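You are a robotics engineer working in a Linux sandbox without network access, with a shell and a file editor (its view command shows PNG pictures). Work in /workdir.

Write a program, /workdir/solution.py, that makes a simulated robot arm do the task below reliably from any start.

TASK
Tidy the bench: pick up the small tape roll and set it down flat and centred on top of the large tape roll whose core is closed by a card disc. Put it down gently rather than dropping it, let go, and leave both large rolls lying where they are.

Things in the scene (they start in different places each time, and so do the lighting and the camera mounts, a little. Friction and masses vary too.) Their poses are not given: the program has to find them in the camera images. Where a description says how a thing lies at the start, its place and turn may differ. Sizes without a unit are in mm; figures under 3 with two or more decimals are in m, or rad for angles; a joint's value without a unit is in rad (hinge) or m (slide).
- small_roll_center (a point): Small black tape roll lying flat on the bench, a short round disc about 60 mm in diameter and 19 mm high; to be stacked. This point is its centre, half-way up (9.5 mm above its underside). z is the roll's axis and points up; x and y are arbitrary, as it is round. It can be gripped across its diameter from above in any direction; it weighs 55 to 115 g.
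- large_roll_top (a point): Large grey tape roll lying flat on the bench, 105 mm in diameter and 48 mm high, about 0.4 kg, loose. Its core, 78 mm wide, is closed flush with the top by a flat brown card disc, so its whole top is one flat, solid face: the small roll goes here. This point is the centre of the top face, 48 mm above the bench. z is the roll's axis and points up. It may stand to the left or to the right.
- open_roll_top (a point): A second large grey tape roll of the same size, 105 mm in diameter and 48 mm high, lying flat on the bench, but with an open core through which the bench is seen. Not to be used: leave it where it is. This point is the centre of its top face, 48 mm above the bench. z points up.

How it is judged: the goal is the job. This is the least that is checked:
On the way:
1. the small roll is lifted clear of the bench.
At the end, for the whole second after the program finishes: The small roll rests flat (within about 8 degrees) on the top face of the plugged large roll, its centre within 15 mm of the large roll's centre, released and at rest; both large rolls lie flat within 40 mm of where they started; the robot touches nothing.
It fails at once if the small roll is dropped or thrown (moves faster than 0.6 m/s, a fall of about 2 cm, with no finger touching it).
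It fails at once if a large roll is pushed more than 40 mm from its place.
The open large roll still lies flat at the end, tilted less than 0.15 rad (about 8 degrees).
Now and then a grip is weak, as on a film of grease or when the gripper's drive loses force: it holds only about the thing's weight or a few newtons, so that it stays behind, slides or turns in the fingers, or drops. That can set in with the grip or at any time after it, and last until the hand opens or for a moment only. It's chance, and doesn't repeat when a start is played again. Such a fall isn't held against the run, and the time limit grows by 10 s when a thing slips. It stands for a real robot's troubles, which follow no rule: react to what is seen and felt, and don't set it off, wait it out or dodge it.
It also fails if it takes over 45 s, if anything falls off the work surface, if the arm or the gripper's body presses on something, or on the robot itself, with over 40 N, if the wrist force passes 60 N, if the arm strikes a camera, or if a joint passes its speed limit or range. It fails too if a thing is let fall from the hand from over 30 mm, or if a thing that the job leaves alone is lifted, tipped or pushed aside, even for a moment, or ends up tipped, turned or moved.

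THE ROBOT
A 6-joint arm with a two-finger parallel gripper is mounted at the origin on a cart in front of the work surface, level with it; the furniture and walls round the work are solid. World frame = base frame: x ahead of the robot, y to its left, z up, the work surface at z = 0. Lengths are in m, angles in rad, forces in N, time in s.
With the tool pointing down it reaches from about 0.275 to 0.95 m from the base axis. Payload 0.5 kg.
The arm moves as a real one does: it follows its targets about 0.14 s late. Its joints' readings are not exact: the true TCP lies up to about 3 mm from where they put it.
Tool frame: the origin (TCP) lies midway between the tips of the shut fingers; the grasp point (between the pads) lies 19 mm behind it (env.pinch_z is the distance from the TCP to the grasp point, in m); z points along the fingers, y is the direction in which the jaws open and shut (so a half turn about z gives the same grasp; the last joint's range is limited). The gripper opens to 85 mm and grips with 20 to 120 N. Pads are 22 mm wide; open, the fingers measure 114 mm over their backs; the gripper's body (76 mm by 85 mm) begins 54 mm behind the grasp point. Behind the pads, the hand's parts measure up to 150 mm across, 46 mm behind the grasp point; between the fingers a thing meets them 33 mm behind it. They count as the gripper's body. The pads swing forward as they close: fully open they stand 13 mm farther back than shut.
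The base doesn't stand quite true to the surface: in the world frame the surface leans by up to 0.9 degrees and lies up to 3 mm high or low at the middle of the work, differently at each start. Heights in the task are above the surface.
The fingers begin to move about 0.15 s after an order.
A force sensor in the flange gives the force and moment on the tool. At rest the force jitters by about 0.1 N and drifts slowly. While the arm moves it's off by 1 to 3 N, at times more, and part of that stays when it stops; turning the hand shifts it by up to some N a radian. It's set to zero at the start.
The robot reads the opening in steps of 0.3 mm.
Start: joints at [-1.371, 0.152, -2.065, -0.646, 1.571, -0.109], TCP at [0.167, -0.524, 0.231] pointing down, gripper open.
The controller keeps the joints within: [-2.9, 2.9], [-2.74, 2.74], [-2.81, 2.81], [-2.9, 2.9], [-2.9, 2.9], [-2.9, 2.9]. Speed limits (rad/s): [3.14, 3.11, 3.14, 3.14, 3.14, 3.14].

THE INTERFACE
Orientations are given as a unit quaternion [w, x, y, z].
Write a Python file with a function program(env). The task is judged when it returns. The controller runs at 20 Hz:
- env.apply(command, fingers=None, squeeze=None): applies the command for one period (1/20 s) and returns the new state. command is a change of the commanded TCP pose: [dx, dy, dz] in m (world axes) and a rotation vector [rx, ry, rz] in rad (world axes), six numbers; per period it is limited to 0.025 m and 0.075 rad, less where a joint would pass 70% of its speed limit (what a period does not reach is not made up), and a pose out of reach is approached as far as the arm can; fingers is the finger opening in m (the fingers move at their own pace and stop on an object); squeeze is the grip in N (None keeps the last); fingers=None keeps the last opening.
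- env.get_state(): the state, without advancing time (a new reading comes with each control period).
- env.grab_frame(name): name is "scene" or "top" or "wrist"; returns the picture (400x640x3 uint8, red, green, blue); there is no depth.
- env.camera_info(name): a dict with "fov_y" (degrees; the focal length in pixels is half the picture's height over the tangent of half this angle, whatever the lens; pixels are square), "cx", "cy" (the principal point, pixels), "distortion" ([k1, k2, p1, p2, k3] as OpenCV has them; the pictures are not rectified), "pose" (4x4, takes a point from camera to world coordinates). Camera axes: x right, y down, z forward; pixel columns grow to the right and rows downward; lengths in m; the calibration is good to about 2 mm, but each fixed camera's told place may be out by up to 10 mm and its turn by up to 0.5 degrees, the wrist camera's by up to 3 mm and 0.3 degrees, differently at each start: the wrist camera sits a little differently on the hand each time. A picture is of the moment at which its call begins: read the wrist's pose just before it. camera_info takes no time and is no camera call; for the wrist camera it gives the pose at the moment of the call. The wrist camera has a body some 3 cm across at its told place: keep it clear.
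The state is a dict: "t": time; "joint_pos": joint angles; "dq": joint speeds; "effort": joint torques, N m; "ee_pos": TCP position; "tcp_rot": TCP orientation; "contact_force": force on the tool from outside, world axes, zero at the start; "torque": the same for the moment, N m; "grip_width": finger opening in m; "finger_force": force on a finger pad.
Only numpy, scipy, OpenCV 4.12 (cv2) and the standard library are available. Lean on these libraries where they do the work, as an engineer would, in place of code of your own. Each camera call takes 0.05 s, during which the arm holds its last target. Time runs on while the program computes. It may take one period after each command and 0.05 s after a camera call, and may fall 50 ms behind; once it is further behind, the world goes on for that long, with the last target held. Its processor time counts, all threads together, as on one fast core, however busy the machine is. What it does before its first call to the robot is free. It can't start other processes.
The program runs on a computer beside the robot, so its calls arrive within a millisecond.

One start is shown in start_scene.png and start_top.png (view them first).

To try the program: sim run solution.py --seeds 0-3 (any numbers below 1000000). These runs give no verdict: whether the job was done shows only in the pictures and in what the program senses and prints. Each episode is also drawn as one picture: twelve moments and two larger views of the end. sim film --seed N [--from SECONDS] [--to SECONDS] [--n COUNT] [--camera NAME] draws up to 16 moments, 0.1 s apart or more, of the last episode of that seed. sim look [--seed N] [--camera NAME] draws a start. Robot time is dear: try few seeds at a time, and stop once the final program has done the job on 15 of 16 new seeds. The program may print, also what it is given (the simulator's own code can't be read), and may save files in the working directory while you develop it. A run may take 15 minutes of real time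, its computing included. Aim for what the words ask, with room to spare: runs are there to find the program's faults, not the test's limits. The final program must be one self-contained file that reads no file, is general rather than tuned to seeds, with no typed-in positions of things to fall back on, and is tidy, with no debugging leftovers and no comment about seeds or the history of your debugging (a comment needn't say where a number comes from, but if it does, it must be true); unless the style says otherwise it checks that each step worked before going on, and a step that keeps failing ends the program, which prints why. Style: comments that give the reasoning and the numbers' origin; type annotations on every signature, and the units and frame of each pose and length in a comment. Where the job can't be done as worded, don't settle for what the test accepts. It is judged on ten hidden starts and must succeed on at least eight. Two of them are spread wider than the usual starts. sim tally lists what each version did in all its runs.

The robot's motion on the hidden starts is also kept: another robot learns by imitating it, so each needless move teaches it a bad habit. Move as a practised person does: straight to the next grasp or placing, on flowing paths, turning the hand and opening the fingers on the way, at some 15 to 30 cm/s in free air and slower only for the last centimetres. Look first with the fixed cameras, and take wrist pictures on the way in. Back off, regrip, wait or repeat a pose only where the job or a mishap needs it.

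View /workdir/start_scene.png

View /workdir/start_top.png

```bash
cd /workdir; ls -la; sim --help; sim run --help; sim look --help; sim film --help; python3 -V; nproc
```

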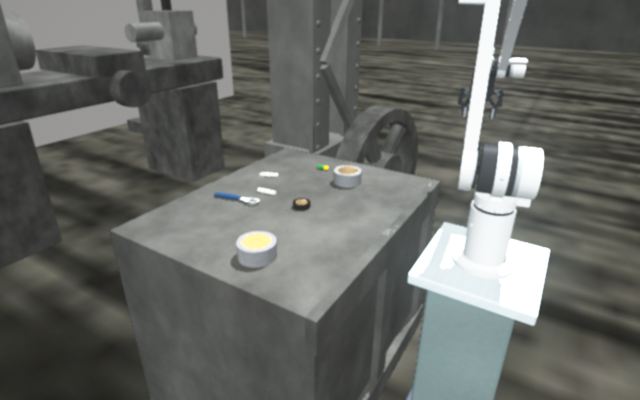

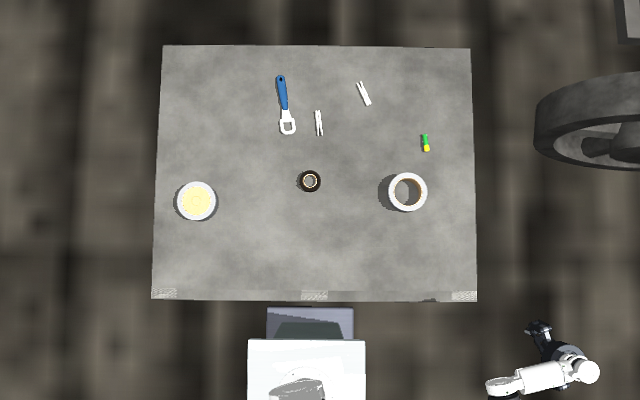

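```text
total 560
drwxr-xr-x  3 agent agent   4096 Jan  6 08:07 .
drwxr-xr-x 23 root  root    4096 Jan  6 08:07 ..
drwxr-xr-x  2 agent agent   4096 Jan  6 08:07 pics
-rw-r--r--  1 agent agent 274706 Jan  1  1970 start_scene.png
-rw-r--r--  1 agent agent 280628 Jan  1  1970 start_top.png
usage: sim [-h] {run,look,film,tally} ...

positional arguments:
  {run,look,film,tally}

options:
  -h, --help            show this help message and exit
usage: sim run [-h] [--seeds SEEDS] [--film] program

positional arguments:
  program

options:
  -h, --help     show this help message and exit
  --seeds SEEDS
  --film
usage: sim look [-h] [--seed SEED] [--camera CAMERA]

options:
  -h, --help       show this help message and exit
  --seed SEED
  --camera CAMERA
usage: sim film [-h] [--seed SEED] [--from START] [--to STOP] [--n N]
                [--camera CAMERA]

options:
  -h, --help       show this help message and exit
  --seed SEED
  --from START
  --to STOP
  --n N
  --camera CAMERA
Python 3.13.15
4
```

```bash
cd /workdir; for s in 0 1 2; do sim look --seed $s --camera top; done; sim look --seed 0 --camera wrist; ls pics; sim tally; python3 -c "import cv2,scipy,numpy;print(cv2.__version__)"
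```

```text
picture: /workdir/pics/look_1.png
picture: /workdir/pics/look_2.png
picture: /workdir/pics/look_3.png
picture: /workdir/pics/look_4.png
look_1.png
look_2.png
look_3.png
look_4.png
no runs yet
4.12.0
```

```bash
cd /workdir; mkdir -p data; cat > cap.py <<'E'
import numpy as np, pickle, time, os
def program(env):
    d={'state':env.get_state(),'pinch':env.pinch_z}
    for n in ('top','scene','wrist'):
        d[n+'_info']=env.camera_info(n); d[n]=env.grab_frame(n)
    k=len([f for f in os.listdir('data') if f.startswith('s')])
    pickle.dump(d,open('data/s%02d_%d.pkl'%(k,os.getpid()),'wb'))
    np.set_printoptions(precision=4,suppress=True)
    print(k,{a:b for a,b in d.items() if a not in('top','scene','wrist')})
E
sim run cap.py --seeds 0-1; ls data
```

View /workdir/pics/look_1.png

View /workdir/pics/look_4.png

```text
seed 0: ran (1.45 s)
  peaks (forces smoothed over 0.04 s; joint_speed as a share of its limit): {'wrist_N': 0.02, 'joint_speed': 0.0}
  printed:
    1 {'state': {'t': 0.0, 'joint_pos': array([-1.3712,  0.1521, -2.0659, -0.6453,  1.5708, -0.1092]), 'dq': array([ 0.0007, -0.0006, -0.001 , -0.001 , -0.0015, -0.    ]), 'effort': array([ -0.0413, -12.8166,   9.8021,  -2.0531,  -0.0029,   0.0019]), 'ee_pos': array([ 0.1671, -0.5235,  0.2306]), 'tcp_rot': array([-0.0006,  0.8074, -0.5899, -0.0007]), 'contact_force': array([0., 0., 0.]), 'torque': array([-0.0001, -0.001 ,  0.0006]), 'finger_force': 0.0, 'grip_width': 0.08547}, 'pinch': 0.0187, 'top_info': {'fov_y': 43.375548140992414, 'cx': 320.3125038830296, 'cy': 202.5448629695236, 'distortion': array([-0.0868,  0.    ,  0.    ,  0.    ,  0.    ]), 'pose': array([[-0.0002, -0.9939,  0.11  ,  0.3976],
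           [-1.    ,  0.0009,  0.0067, -0.0294],
           [-0.0068, -0.11  , -0.9939,  1.3759],
           [ 0.    ,  0.    ,  0.    ,  1.    ]])}, 'scene_info': {'fov_y': 51.63619340822096, 'cx': 320.53511349778915, 'cy': 188.1106859370343, 'distortion': array([-0.0166,  0.    ,  0.    ,  0.    ,  0.    ]), 'pose': array([[-0.8717, -0.184 ,  0.4542, -0.1045],
           [-0.4893,  0.3774, -0.7862,  0.9983],
           [-0.0267, -0.9076, -0.419 ,  0.6204],
           [ 0.    ,  0.    ,  0.    ,  1.    ]])}, 'wrist_info': {'fov_y': 70.84482642392054, 'cx': 321.10317014240957, 'cy': 198.79913069855837, 'distortion': array([-0.0472,  0.    ,  0.    ,  0.    ,  0.    ]), 'pose': array([[-0.9522, -0.2924, -0.0878,  0.186 ],
           [-0.3053,  0.9118,  0.2747, -0.5958],
           [-0.0003,  0.2883, -0.9575,  0.3731],
           [ 0.    ,  0.    ,  0.    ,  1.    ]])}}
seed 1: ran (1.45 s)
  peaks (forces smoothed over 0.04 s; joint_speed as a share of its limit): {'wrist_N': 0.02, 'joint_speed': 0.0}
  printed:
    0 {'state': {'t': 0.0, 'joint_pos': array([-1.3712,  0.1522, -2.0659, -0.6454,  1.5708, -0.1092]), 'dq': array([-0.0003,  0.    , -0.0014, -0.0013,  0.0012,  0.0015]), 'effort': array([  0.1626, -16.386 ,   9.7602,  -2.0466,   0.0136,   0.0044]), 'ee_pos': array([ 0.1671, -0.5235,  0.2306]), 'tcp_rot': array([-0.0006,  0.8074, -0.59  , -0.0007]), 'contact_force': array([0., 0., 0.]), 'torque': array([0.012 , 0.008 , 0.0045]), 'finger_force': 0.0, 'grip_width': 0.08547}, 'pinch': 0.0187, 'top_info': {'fov_y': 43.375548140992414, 'cx': 320.3125038830296, 'cy': 202.5448629695236, 'distortion': array([-0.0868,  0.    ,  0.    ,  0.    ,  0.    ]), 'pose': array([[-0.0191, -0.9971,  0.0737,  0.409 ],
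           [-0.9998,  0.0188, -0.0048, -0.026 ],
           [ 0.0034, -0.0738, -0.9973,  1.3669],
           [ 0.    ,  0.    ,  0.    ,  1.    ]])}, 'scene_info': {'fov_y': 51.63619340822096, 'cx': 320.53511349778915, 'cy': 188.1106859370343, 'distortion': array([-0.0166,  0.    ,  0.    ,  0.    ,  0.    ]), 'pose': array([[-0.853 , -0.2231,  0.4718, -0.0792],
           [-0.5218,  0.3554, -0.7755,  1.0235],
           [ 0.0054, -0.9077, -0.4195,  0.6144],
           [ 0.    ,  0.    ,  0.    ,  1.    ]])}, 'wrist_info': {'fov_y': 70.84482642392054, 'cx': 321.10317014240957, 'cy': 198.79913069855837, 'distortion': array([-0.0472,  0.    ,  0.    ,  0.    ,  0.    ]), 'pose': array([[-0.9523, -0.2924, -0.0878,  0.186 ],
           [-0.3053,  0.9118,  0.2746, -0.5958],
           [-0.0003,  0.2883, -0.9575,  0.3731],
           [ 0.    ,  0.    ,  0.    ,  1.    ]])}}
2 run
s00_919.pkl
s01_918.pkl
```

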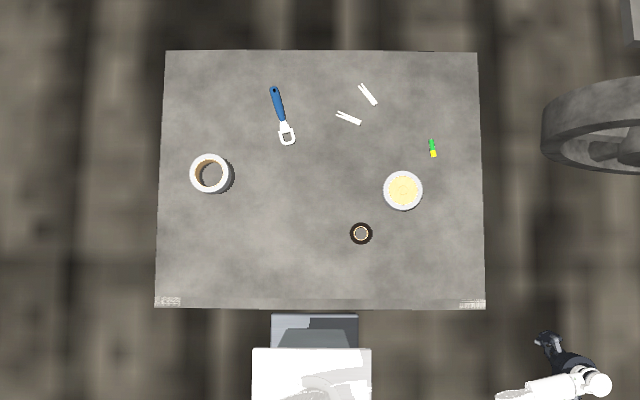

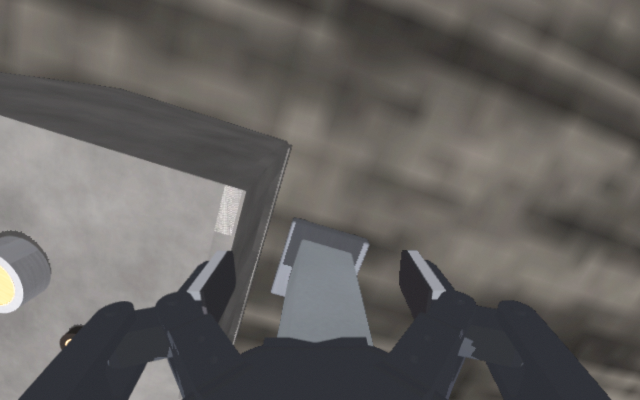

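```bash
cd /workdir; cat > cap.py <<'E'
import numpy as np, pickle
def program(env):
    d={'state':env.get_state(),'pinch':env.pinch_z}
    for n in ('top','scene','wrist'):
        d[n+'_info']=env.camera_info(n); d[n]=env.grab_frame(n)
    k=int(abs(d['top_info']['pose'][0,3])*1e7)
    pickle.dump(d,open('data/s%d.pkl'%k,'wb')); print(k)
E
sim run cap.py --seeds 2-11 | grep -v peaks | tr '\n' ' '
cat > mont.py <<'E'
import pickle,glob,cv2,numpy as np
D=[pickle.load(open(f,'rb')) for f in sorted(glob.glob('data/s*.pkl'))]
for n,sl in (('top',np.s_[20:330,120:520]),('scene',np.s_[90:400,80:480])):
    ims=[d[n][sl][...,::-1] for d in D]
    cv2.imwrite(n+'_m.png',np.vstack([np.hstack(ims[i:i+4]) for i in range(0,12,4)]))
E
python3 mont.py
```

View /workdir/top_m.png

View /workdir/scene_m.png

```text
seed 2: ran (1.45 s)   printed:     3781351 seed 3: ran (1.45 s)   printed:     3759037 seed 4: ran (1.45 s)   printed:     4070557 seed 5: ran (1.45 s)   printed:     3711208 seed 6: ran (1.45 s)   printed:     3916833 seed 7: ran (1.45 s)   printed:     3827762 seed 8: ran (1.45 s)   printed:     3767589 seed 9: ran (1.45 s)   printed:     3848997 seed 10: ran (1.45 s)   printed:     3979042 seed 11: ran (1.45 s)   printed:     3615133 10 run
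```

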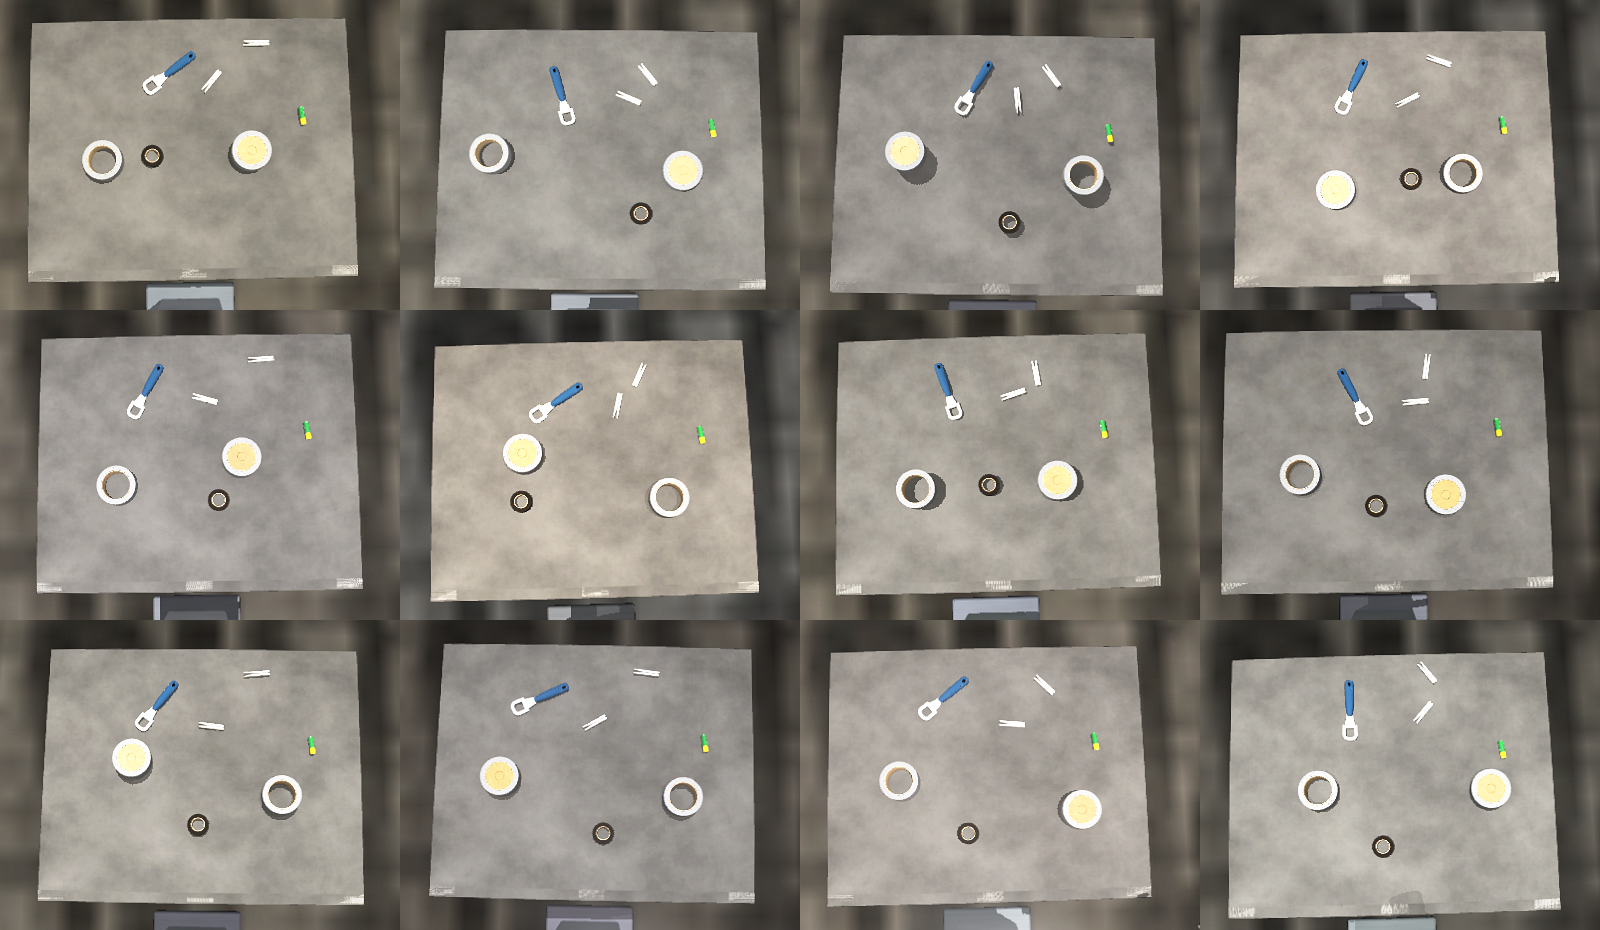

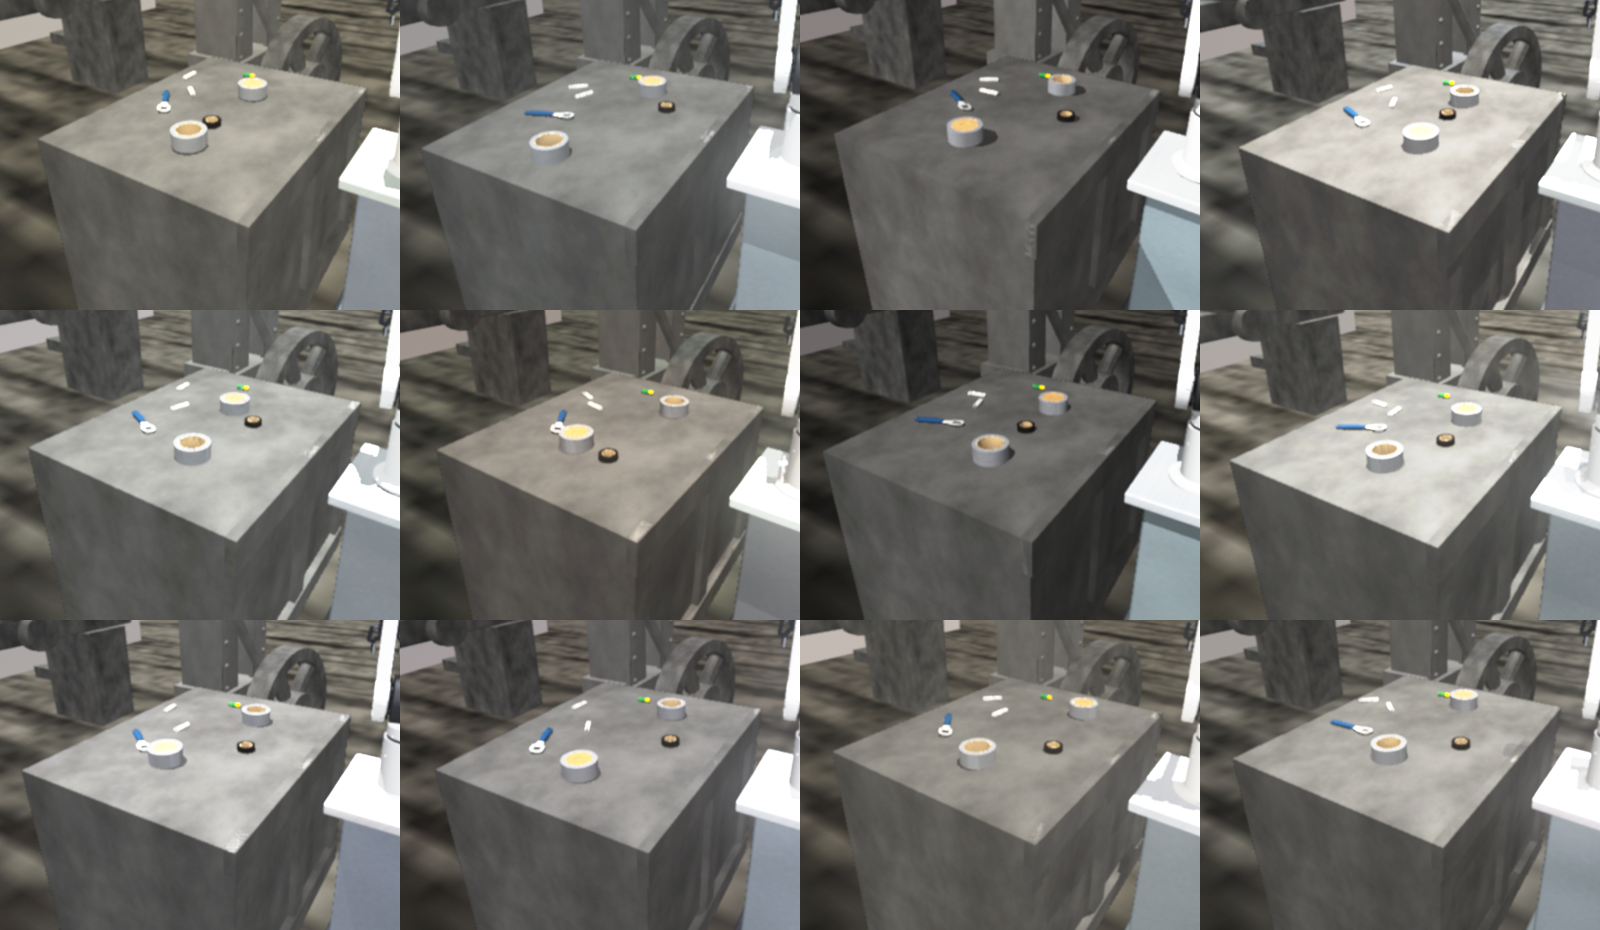

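```bash
cd /workdir; cat > probe.py <<'E'
import numpy as np, cv2, pickle
from scipy.spatial.transform import Rotation as Rot
def proj(info,P):
    T=info['pose']; c=(P-T[:3,3])@T[:3,:3]; f=200/np.tan(np.radians(info['fov_y'])/2)
    n=c[...,:2]/c[...,2:]; r2=(n**2).sum(-1,keepdims=True)
    return (n*(1+info['distortion'][0]*r2)*f+[info['cx'],info['cy']]).astype(np.float32)
S=0.002
def ortho(im,info,h):
    X,Y=np.meshgrid(np.arange(.2,.95,S),np.arange(-.5,.5,S),indexing='ij')
    return cv2.remap(im,proj(info,np.dstack([X,Y,X*0+h])),None,cv2.INTER_LINEAR)
def ring(r0,r1,R):
    n=int(R/S); g=np.hypot(*np.mgrid[-n:n+1,-n:n+1])*S
    k=((g>=r0)&(g<=r1)).astype(np.float32); return k/k.sum()
def det(im,info):
    o=np.log(ortho(im,info,.019).astype(np.float32).mean(2)+10)
    f=lambda o,a,b:cv2.filter2D(o,-1,ring(a,b,b+S))
    a=f(o,.021,.028); s=np.minimum(f(o,0,.015)-a,f(o,.035,.042)-a)
    i=np.unravel_index(s.argmax(),s.shape); small=np.array([.2+i[0]*S,-.5+i[1]*S])
    o=ortho(im,info,.048).astype(np.float32); y=o[...,0]-o[...,2]
    s2=f(y,0,.036)-f(y,.044,.07); i=np.unravel_index(s2.argmax(),s.shape)
    return small,np.array([.2+i[0]*S,-.5+i[1]*S]),s.max(),s2.max()
def program(env):
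    log=[];frames=[]
    ti=env.camera_info('top'); top=env.grab_frame('top')
    sm,lg,_,_=det(top,ti); print(sm,lg)
    st=env.get_state(); cmd=st['ee_pos'].copy()
    def go(g,T,k=5,fingers=None):
        nonlocal cmd
        a=cmd.copy(); n=int(T*20)
        for i in range(n):
            u=(i+1)/n; p=a+(np.array(g)-a)*(3*u*u-2*u**3)
            s=env.apply(np.r_[p-cmd,0,0,0],fingers,40); cmd=p; log.append((s,cmd))
            if i%k==k-1:
                s=env.get_state(); inf=env.camera_info('wrist'); frames.append((s,inf,env.grab_frame('wrist')))
    go([*sm,.14],3,10); go([*sm,.05],1,7);go([*sm,.003],1,10); go(cmd,1,20,0.0)
    go([*sm,.08],1,10); go([*lg,.08],1.5,7); go([*lg,.062],.5,10)
    f0=env.get_state()['contact_force'][2]
    for i in range(50):
        s=env.apply([0,0,-.001,0,0,0]); cmd=cmd+[0,0,-.001]; log.append((s,cmd))
        if s['contact_force'][2]-f0>5: break
    go(cmd,.5,20); go(cmd,.8,16,.085); go(cmd+[0,0,.08],1,7)
    pickle.dump((log,frames,ti,top),open('data/p%d.pkl'%int(ti['pose'][0,3]*1e7),'wb'))
E
python3 - <<'E'
import pickle,glob,probe
for f in sorted(glob.glob('data/s*.pkl')):
    d=pickle.load(open(f,'rb')); print(f,probe.det(d['top'],d['top_info']))
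E
sim run probe.py --seeds 3; ls data/p*
python3 - <<'E'
import pickle,glob,cv2,numpy as np
np.set_printoptions(precision=4,suppress=True,linewidth=200)
log,fr,_,_=pickle.load(open(glob.glob('data/p*')[0],'rb'))
for s,c in log[::2]: print('%.2f'%s['t'],c,(s['ee_pos']-c)*1000,s['contact_force'].round(1),round(s['grip_width'],4),round(s['finger_force'],1))
print(len(fr))
ims=[cv2.resize(f[2][...,::-1],(480,300)) for f in fr[-20:]]
cv2.imwrite('w.png',np.vstack([np.hstack(ims[i:i+4]) for i in range(0,20,4)]))
E
```

View /workdir/w.png

```text
data/s00_919.pkl (array([0.584, 0.098]), array([ 0.59 , -0.168]), np.float32(1.0613999), np.float32(67.00055))
data/s01_918.pkl (array([ 0.464, -0.128]), array([ 0.58, -0.24]), np.float32(0.9333153), np.float32(59.774197))
data/s3615133.pkl (array([ 0.436, -0.054]), array([0.62 , 0.226]), np.float32(0.77271056), np.float32(60.49358))
data/s3711208.pkl (array([ 0.546, -0.064]), array([0.518, 0.142]), np.float32(1.0652132), np.float32(37.642387))
data/s3759037.pkl (array([ 0.506, -0.084]), array([ 0.62 , -0.148]), np.float32(0.9482894), np.float32(76.370735))
data/s3767589.pkl (array([0.522, 0.17 ]), array([0.652, 0.164]), np.float32(1.1205754), np.float32(55.640602))
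data/s3781351.pkl (array([0.556, 0.   ]), array([ 0.56 , -0.186]), np.float32(0.88325834), np.float32(71.1618))
data/s3827762.pkl (array([0.488, 0.01 ]), array([ 0.514, -0.176]), np.float32(1.0836747), np.float32(93.90925))
data/s3848997.pkl (array([ 0.48 , -0.008]), array([0.662, 0.176]), np.float32(1.0126424), np.float32(48.1708))
data/s3916833.pkl (array([ 0.44 , -0.052]), array([0.588, 0.234]), np.float32(0.7786827), np.float32(86.33915))
data/s3979042.pkl (array([0.446, 0.04 ]), array([ 0.502, -0.272]), np.float32(0.8416867), np.float32(62.251472))
data/s4070557.pkl (array([0.432, 0.01 ]), array([ 0.574, -0.282]), np.float32(1.0956254), np.float32(64.68009))
seed 3: ran (14.35 s)
  peaks (forces smoothed over 0.04 s; joint_speed as a share of its limit): {'wrist_N': 14.71, 'joint_speed': 0.19}
  printed:
    [ 0.506 -0.084] [ 0.62  -0.148]
seed 3 drawn, picture: /workdir/pics/film_13_3.png
1 run
data/p3759037.pkl
0.10 [ 0.1673 -0.5231  0.2306] [-0.272  -0.359   0.0736] [-0.1 -0.  -0.1] 0.0855 0.0
0.20 [ 0.1695 -0.5203  0.23  ] [-2.4542 -3.1825  0.6541] [ 0.1 -0.3  0.1] 0.0855 0.0
0.30 [ 0.1737 -0.5148  0.2289] [-5.586  -8.3712  1.9802] [-0.5 -0.2 -0.3] 0.0855 0.0
0.40 [ 0.1798 -0.5069  0.2272] [ -7.8579 -12.4795   3.2822] [-0.4 -0.7 -0.2] 0.0855 0.0
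0.50 [ 0.1877 -0.4968  0.2251] [ -9.9842 -14.4115   3.5281] [-0.8 -1.5 -0. ] 0.0855 0.0
0.65 [ 0.1971 -0.4846  0.2226] [ -8.5088 -11.7681   3.0717] [-0.1  0.2 -0.3] 0.0855 0.0
0.75 [ 0.2079 -0.4705  0.2197] [-12.5532 -17.4823   4.4494] [-0.4 -0.5  0. ] 0.0855 0.0
0.85 [ 0.22   -0.4548  0.2165] [-15.162  -20.9517   4.9704] [-0.4  0.8 -0.7] 0.0855 0.0
0.95 [ 0.2333 -0.4376  0.2129] [-16.9024 -22.8946   5.2624] [-0.1 -0.3 -0.4] 0.0855 0.0
1.05 [ 0.2475 -0.4192  0.2091] [-18.2971 -24.7268   5.7354] [-0.3  0.2 -1.4] 0.0855 0.0
1.20 [ 0.2626 -0.3996  0.2051] [-13.8674 -18.4449   4.4307] [ 0.   0.1 -0.8] 0.0855 0.0
1.30 [ 0.2783 -0.3792  0.2009] [-18.7093 -25.2242   6.0185] [-0.7 -1.2 -0.1] 0.0855 0.0
1.40 [ 0.2946 -0.3582  0.1965] [-20.9493 -28.4013   6.6356] [-0.  -0.9 -0.6] 0.0855 0.0
1.50 [ 0.3112 -0.3366  0.1921] [-21.9411 -29.4735   6.8143] [-1.  -0.6 -1.2] 0.0855 0.0
1.60 [ 0.3281 -0.3147  0.1876] [-22.4239 -30.0465   6.9745] [-0.8 -1.1  1.2] 0.0855 0.0
1.75 [ 0.345  -0.2928  0.1831] [-16.0331 -21.2558   5.7028] [ 0.8 -0.4  0.2] 0.0855 0.0
1.85 [ 0.3619 -0.2709  0.1785] [-20.4058 -27.5758   8.6862] [-0.8 -1.8  0.3] 0.0855 0.0
1.95 [ 0.3785 -0.2493  0.1741] [-21.5924 -29.9492  10.3819] [ 0.3 -2.1  0.2] 0.0855 0.0
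2.05 [ 0.3948 -0.2282  0.1697] [-21.6191 -29.8066  10.2812] [-1.2 -0.  -0.1] 0.0855 0.0
2.15 [ 0.4105 -0.2078  0.1655] [-21.4133 -28.7543   9.6856] [-0.7 -0.1  0.6] 0.0855 0.0
2.30 [ 0.4256 -0.1883  0.1615] [-17.1976 -17.4106   4.8567] [ 1.   0.1 -0.8] 0.0855 0.0
2.40 [ 0.4398 -0.1698  0.1577] [-20.8442 -21.4817   5.6167] [-0.7 -0.9  1.4] 0.0855 0.0
2.50 [ 0.453  -0.1527  0.1542] [-20.9614 -22.3099   6.2659] [-0.4 -1.2 -0.3] 0.0855 0.0
2.60 [ 0.4652 -0.137   0.1509] [-19.9426 -20.9745   5.9162] [-0.  -0.1 -1.2] 0.0855 0.0
2.70 [ 0.476  -0.1229  0.148 ] [-18.4686 -18.9155   5.4004] [ 0.2  0.2 -1.5] 0.0855 0.0
2.85 [ 0.4854 -0.1107  0.1455] [-12.3274 -10.9686   3.628 ] [ 0.8  0.1 -0.2] 0.0855 0.0
2.95 [ 0.4932 -0.1005  0.1434] [-12.3563 -12.6382   3.9778] [-0.7 -0.3 -0.8] 0.0855 0.0
3.05 [ 0.4993 -0.0926  0.1418] [ -9.9805 -11.6875   3.7238] [-0.3 -0.6 -0.2] 0.0855 0.0
3.15 [ 0.5035 -0.0872  0.1407] [-7.1411 -8.9465  2.6472] [-0.2  0.1 -0.3] 0.0855 0.0
3.25 [ 0.5057 -0.0844  0.1401] [-4.2874 -5.5434  1.61  ] [ 0.3 -0.2 -0.7] 0.0855 0.0
3.40 [ 0.506  -0.084   0.1393] [-0.8031 -1.327   1.3866] [-0.1 -0.3 -0.7] 0.0855 0.0
3.50 [ 0.506  -0.084   0.1345] [ 0.0023 -0.7976  5.8242] [-0.5 -0.3 -0.3] 0.0855 0.0
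3.60 [ 0.506  -0.084   0.1259] [ 1.4728 -1.1264 12.1429] [-0.8 -0.   0.2] 0.0855 0.0
3.70 [ 0.506  -0.084   0.1146] [ 3.4964 -1.6976 17.4991] [ 0.2 -0.2  0.3] 0.0855 0.0
3.85 [ 0.506  -0.084   0.1017] [ 1.3416 -1.0215 14.8116] [-0.6 -0.5 -0.3] 0.0855 0.0
3.95 [ 0.506  -0.084   0.0883] [ 1.3435 -0.9467 18.6195] [ 0.4 -0.   0.4] 0.0855 0.0
4.05 [ 0.506  -0.084   0.0754] [ 1.32   -0.9312 18.9632] [-0.4 -0.5  0.5] 0.0855 0.0
4.20 [ 0.506  -0.084   0.0641] [ 0.3911 -0.6609 11.0027] [ 1.1 -0.1 -0.8] 0.0855 0.0
4.30 [ 0.506  -0.084   0.0555] [ 0.4445 -0.6695 11.7591] [ 0.3 -0.1  0.4] 0.0855 0.0
4.40 [ 0.506  -0.084   0.0507] [ 0.6701 -0.741   9.0701] [ 0.2 -0.3  0.2] 0.0855 0.0
4.50 [ 0.506  -0.084   0.0497] [ 0.024  -0.5499  3.5901] [-0.5 -0.1 -0.4] 0.0855 0.0
4.60 [ 0.506  -0.084   0.0471] [-0.0586 -0.527   3.4626] [-0.  -0.4  0.1] 0.0855 0.0
4.70 [ 0.506  -0.084   0.0427] [ 0.5304 -0.6969  6.5765] [-0.1  0.3  0.8] 0.0855 0.0
4.80 [ 0.506  -0.084   0.0368] [ 0.7027 -0.742   8.9115] [-0.2 -0.1 -0.5] 0.0855 0.0
4.90 [ 0.506 -0.084  0.03 ] [ 0.4187 -0.6649  9.8344] [-0.6  0.1 -0.2] 0.0855 0.0
5.05 [ 0.506 -0.084  0.023] [-0.5845 -0.3693  6.5283] [ 0.2 -0.4 -0.8] 0.0855 0.0
5.15 [ 0.506  -0.084   0.0162] [-0.7801 -0.3111  8.3629] [ 0.2 -0.1 -0.1] 0.0855 0.0
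5.25 [ 0.506  -0.084   0.0103] [-1.1852 -0.2005  8.3494] [ 0.1 -0.6 -0. ] 0.0855 0.0
5.35 [ 0.506  -0.084   0.0059] [-2.1661  0.0862  6.1927] [ 0.6  0.1 -0.2] 0.0855 0.0
5.45 [ 0.506  -0.084   0.0033] [-2.4196  0.304   3.5009] [ 0.3 -0.1  0.1] 0.0855 0.0
5.60 [ 0.506 -0.084  0.003] [-1.0311 -0.0019  0.6188] [ 0.  -0.3 -0.3] 0.0855 0.0
5.70 [ 0.506 -0.084  0.003] [-0.3708 -0.1922  0.6251] [-0.1  0.1 -0.2] 0.0855 0.0
5.80 [ 0.506 -0.084  0.003] [-0.0189 -0.2926  0.8075] [ 0.3 -0.1 -0.3] 0.0733 0.0
5.90 [ 0.506 -0.084  0.003] [ 0.1785 -0.3469  0.918 ] [0.5 0.6 0.8] 0.0591 0.2
6.00 [ 0.506 -0.084  0.003] [ 1.3703 -0.6997  1.6563] [-1.6  0.2  6.1] 0.0559 41.0
6.10 [ 0.506 -0.084  0.003] [ 1.3683 -0.706   1.6522] [-1.5  0.2  6.4] 0.0559 40.9
6.20 [ 0.506 -0.084  0.003] [ 1.3666 -0.7011  1.6547] [-1.3  0.3  6.7] 0.0559 40.9
6.30 [ 0.506 -0.084  0.003] [ 1.3623 -0.6957  1.6488] [-1.5  0.1  6.6] 0.0559 40.9
6.40 [ 0.506 -0.084  0.003] [ 1.3665 -0.705   1.6509] [-1.3  0.3  6.6] 0.0559 40.9
6.50 [ 0.506 -0.084  0.003] [ 1.3711 -0.7031  1.6558] [-1.4  0.7  6.4] 0.0559 40.9
6.65 [ 0.506  -0.084   0.0036] [ 1.3636 -0.7051  1.0925] [-1.4  0.3  6.5] 0.0559 40.9
6.75 [ 0.506  -0.084   0.0077] [ 1.3624 -0.7029 -3.0296] [-1.3  0.6  6.4] 0.0559 40.9
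6.85 [ 0.506 -0.084  0.015] [  0.262   -0.3792 -10.0038] [-0.5  0.  -2.4] 0.0557 42.5
6.95 [ 0.506  -0.084   0.0247] [  0.6588  -0.4927 -13.693 ] [-0.3  0.3 -2.3] 0.0557 42.4
7.05 [ 0.506  -0.084   0.0357] [  2.1845  -0.9297 -13.9153] [ 0.7 -0.1 -1.2] 0.0557 42.4
7.20 [ 0.506  -0.084   0.0473] [ 2.0345 -0.8849 -8.684 ] [ 0.  -0.2 -0.9] 0.0557 42.4
7.30 [ 0.506  -0.084   0.0583] [  1.1431  -0.6331 -12.1735] [-0.  -0.1 -2.1] 0.0557 42.4
7.40 [ 0.506 -0.084  0.068] [  0.2703  -0.3793 -12.9039] [-0.2 -0.1 -2.1] 0.0557 42.4
7.50 [ 0.506  -0.084   0.0753] [  0.0136  -0.3035 -10.2078] [ 0.8 -0.2 -1.1] 0.0557 42.4
7.60 [ 0.506  -0.084   0.0794] [-0.5137 -0.1463 -6.2901] [-0.2 -0.4 -0.7] 0.0557 42.4
7.75 [ 0.5064 -0.0842  0.08  ] [-1.6513  0.2894 -0.9878] [ 0.  -0.1 -1.1] 0.0557 42.4
7.85 [ 0.5092 -0.0858  0.08  ] [-4.7681  1.9539 -0.7794] [-0.3 -0.2 -1.6] 0.0557 42.4
7.95 [ 0.5144 -0.0887  0.08  ] [-7.0335  4.0282  0.9049] [-0.9  0.2 -1.1] 0.0557 42.4
8.05 [ 0.5217 -0.0928  0.08  ] [-8.2572  6.0871  2.8859] [-0.2 -0.1 -0.7] 0.0557 42.5
8.20 [ 0.5306 -0.0978  0.08  ] [-8.6928  5.9158  1.8403] [-0.7 -0.2 -1.4] 0.0557 42.4
8.30 [ 0.5407 -0.1035  0.08  ] [-12.6494   7.4272   0.9573] [-1.1  0.4 -0.3] 0.0557 42.4
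8.40 [ 0.5517 -0.1096  0.08  ] [-14.0283   7.8871   0.8903] [-0.6 -1.  -0.7] 0.0557 42.4
8.55 [ 0.563 -0.116  0.08 ] [-9.8786  5.3417  0.8239] [ 0.7 -0.6 -1.4] 0.0557 42.4
8.65 [ 0.5743 -0.1224  0.08  ] [-13.8692   7.3618   0.4846] [-0.4  0.6 -0.7] 0.0557 42.4
8.75 [ 0.5853 -0.1285  0.08  ] [-14.7576   7.8646   0.673 ] [-0.4  0.2 -1.5] 0.0557 42.4
8.85 [ 0.5954 -0.1342  0.08  ] [-13.8203   7.3809   0.7691] [-0.4 -0.1 -1.2] 0.0557 42.4
9.00 [ 0.6043 -0.1392  0.08  ] [-9.7617  5.0546  0.5634] [ 0.6 -0.5 -1.4] 0.0557 42.4
9.10 [ 0.6116 -0.1433  0.08  ] [-10.3234   5.2978   0.4984] [ 0.4  0.3 -1.3] 0.0557 42.4
9.20 [ 0.6168 -0.1462  0.08  ] [-7.8589  3.9993  0.7687] [-0.  -0.2 -1.4] 0.0557 42.4
9.35 [ 0.6196 -0.1478  0.08  ] [-2.7633  1.1171  0.625 ] [-0.5 -0.1 -1.1] 0.0557 42.4
9.45 [ 0.62   -0.148   0.0795] [-1.2268  0.2032  1.0009] [-0.3 -0.6 -0.9] 0.0557 42.4
9.55 [ 0.62   -0.148   0.0761] [-0.3121 -0.2727  4.1395] [-0.4 -0.2 -0.6] 0.0557 42.4
9.65 [ 0.62  -0.148  0.071] [-0.5818 -0.1973  6.6334] [-0.4 -0.3 -1.3] 0.0557 42.4
9.75 [ 0.62   -0.148   0.0659] [ 0.0366 -0.4202  7.6152] [ 0.5 -0.1 -0.4] 0.0557 42.4
9.85 [ 0.62   -0.148   0.0625] [ 0.3228 -0.5089  5.9033] [ 0.1 -0.3 -0.9] 0.0557 42.4
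10.00 [ 0.62  -0.148  0.061] [ 0.529  -0.5897  2.4182] [-0.3 -0.2 -1.4] 0.0557 42.4
10.10 [ 0.62  -0.148  0.059] [ 0.953  -0.7267  3.6509] [ 0.4  0.2 -0.9] 0.0557 42.4
10.20 [ 0.62  -0.148  0.057] [ 1.2325 -0.825   4.3796] [-0.3 -0.3 -0.6] 0.0557 42.4
10.30 [ 0.62  -0.148  0.055] [ 1.2914 -0.8428  4.3747] [-0.3 -0.6 -0.7] 0.0557 42.4
10.40 [ 0.62  -0.148  0.053] [ 1.3221 -0.8564  4.2676] [-0.2 -0.1 -1.4] 0.0557 42.4
10.50 [ 0.62  -0.148  0.051] [ 1.2107 -0.8168  4.1428] [-0.5 -0.1 -0.2] 0.0557 42.4
10.60 [ 0.62  -0.148  0.049] [ 0.9244 -0.7516  4.0406] [-1.9  0.6  6.4] 0.0557 43.1
10.70 [ 0.62  -0.148  0.049] [ 1.9363 -1.2342  3.9355] [-2.9  0.8 13.4] 0.0557 44.4
10.80 [ 0.62  -0.148  0.049] [ 2.1949 -1.3623  3.9382] [-3.3  1.1 13.9] 0.0557 44.6
10.90 [ 0.62  -0.148  0.049] [ 2.249  -1.3794  3.9309] [-3.5  0.7 13.7] 0.0557 44.6
11.00 [ 0.62  -0.148  0.049] [ 2.2648 -1.3968  3.9425] [-3.1  1.  13.8] 0.0557 44.6
11.10 [ 0.62  -0.148  0.049] [ 2.2658 -1.3958  3.9341] [-3.3  0.9 14.1] 0.0557 44.6
11.20 [ 0.62  -0.148  0.049] [ 2.2641 -1.3984  3.9336] [-3.5  1.1 14.1] 0.0557 44.6
11.30 [ 0.62  -0.148  0.049] [ 1.8257 -1.221   3.1532] [ 0.2 -0.4  0.1] 0.0616 0.0
11.40 [ 0.62  -0.148  0.049] [ 1.1306 -0.9878  1.4667] [ 0.2  0.  -0.5] 0.0754 0.0
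11.50 [ 0.62  -0.148  0.049] [ 0.6727 -0.8363  0.8257] [-0.3  0.1 -0.6] 0.085 0.0
11.60 [ 0.62  -0.148  0.049] [ 0.4274 -0.758   0.6448] [-0.2 -0.5 -0.5] 0.085 0.0
11.70 [ 0.62  -0.148  0.049] [ 0.2573 -0.6977  0.5143] [-0.1 -0.4 -0.2] 0.085 0.0
11.80 [ 0.62  -0.148  0.049] [ 0.1404 -0.6561  0.4247] [-0.3  0.  -0.4] 0.085 0.0
11.90 [ 0.62  -0.148  0.049] [ 0.0712 -0.6367  0.3773] [-0.2 -0.4 -0.5] 0.085 0.0
12.05 [ 0.62   -0.148   0.0512] [-0.0447 -0.5856 -1.9512] [-0.2 -0.3 -0.5] 0.085 0.0
12.15 [ 0.62   -0.148   0.0573] [-0.8754 -0.308  -8.6244] [-0.  -0.2 -0.4] 0.085 0.0
12.25 [ 0.62   -0.148   0.0663] [ -1.7232  -0.0186 -14.8789] [ 0.  -0.2 -0.6] 0.085 0.0
12.40 [ 0.62   -0.148   0.0772] [ -1.0243  -0.2553 -11.3333] [ 0.2 -0.1  0.6] 0.085 0.0
12.50 [ 0.62  -0.148  0.089] [ -1.4172  -0.1199 -14.9751] [ 0.3 -0.2 -0.5] 0.085 0.0
12.60 [ 0.62   -0.148   0.1008] [ -2.5469   0.2582 -17.4263] [-0.2 -0.1 -0.6] 0.085 0.0
12.70 [ 0.62   -0.148   0.1117] [ -1.9385   0.0563 -16.0035] [-0.3  0.5 -0.7] 0.085 0.0
12.85 [ 0.62   -0.148   0.1207] [ 0.0697 -0.6305 -8.8237] [ 0.  -0.5 -0.5] 0.085 0.0
12.95 [ 0.62   -0.148   0.1268] [-0.3655 -0.4833 -8.6113] [ 0.7  0.2 -0.9] 0.085 0.0
13.05 [ 0.62  -0.148  0.129] [-0.1505 -0.5513 -4.3317] [ 0.1 -0.1 -0.3] 0.085 0.0
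21
```

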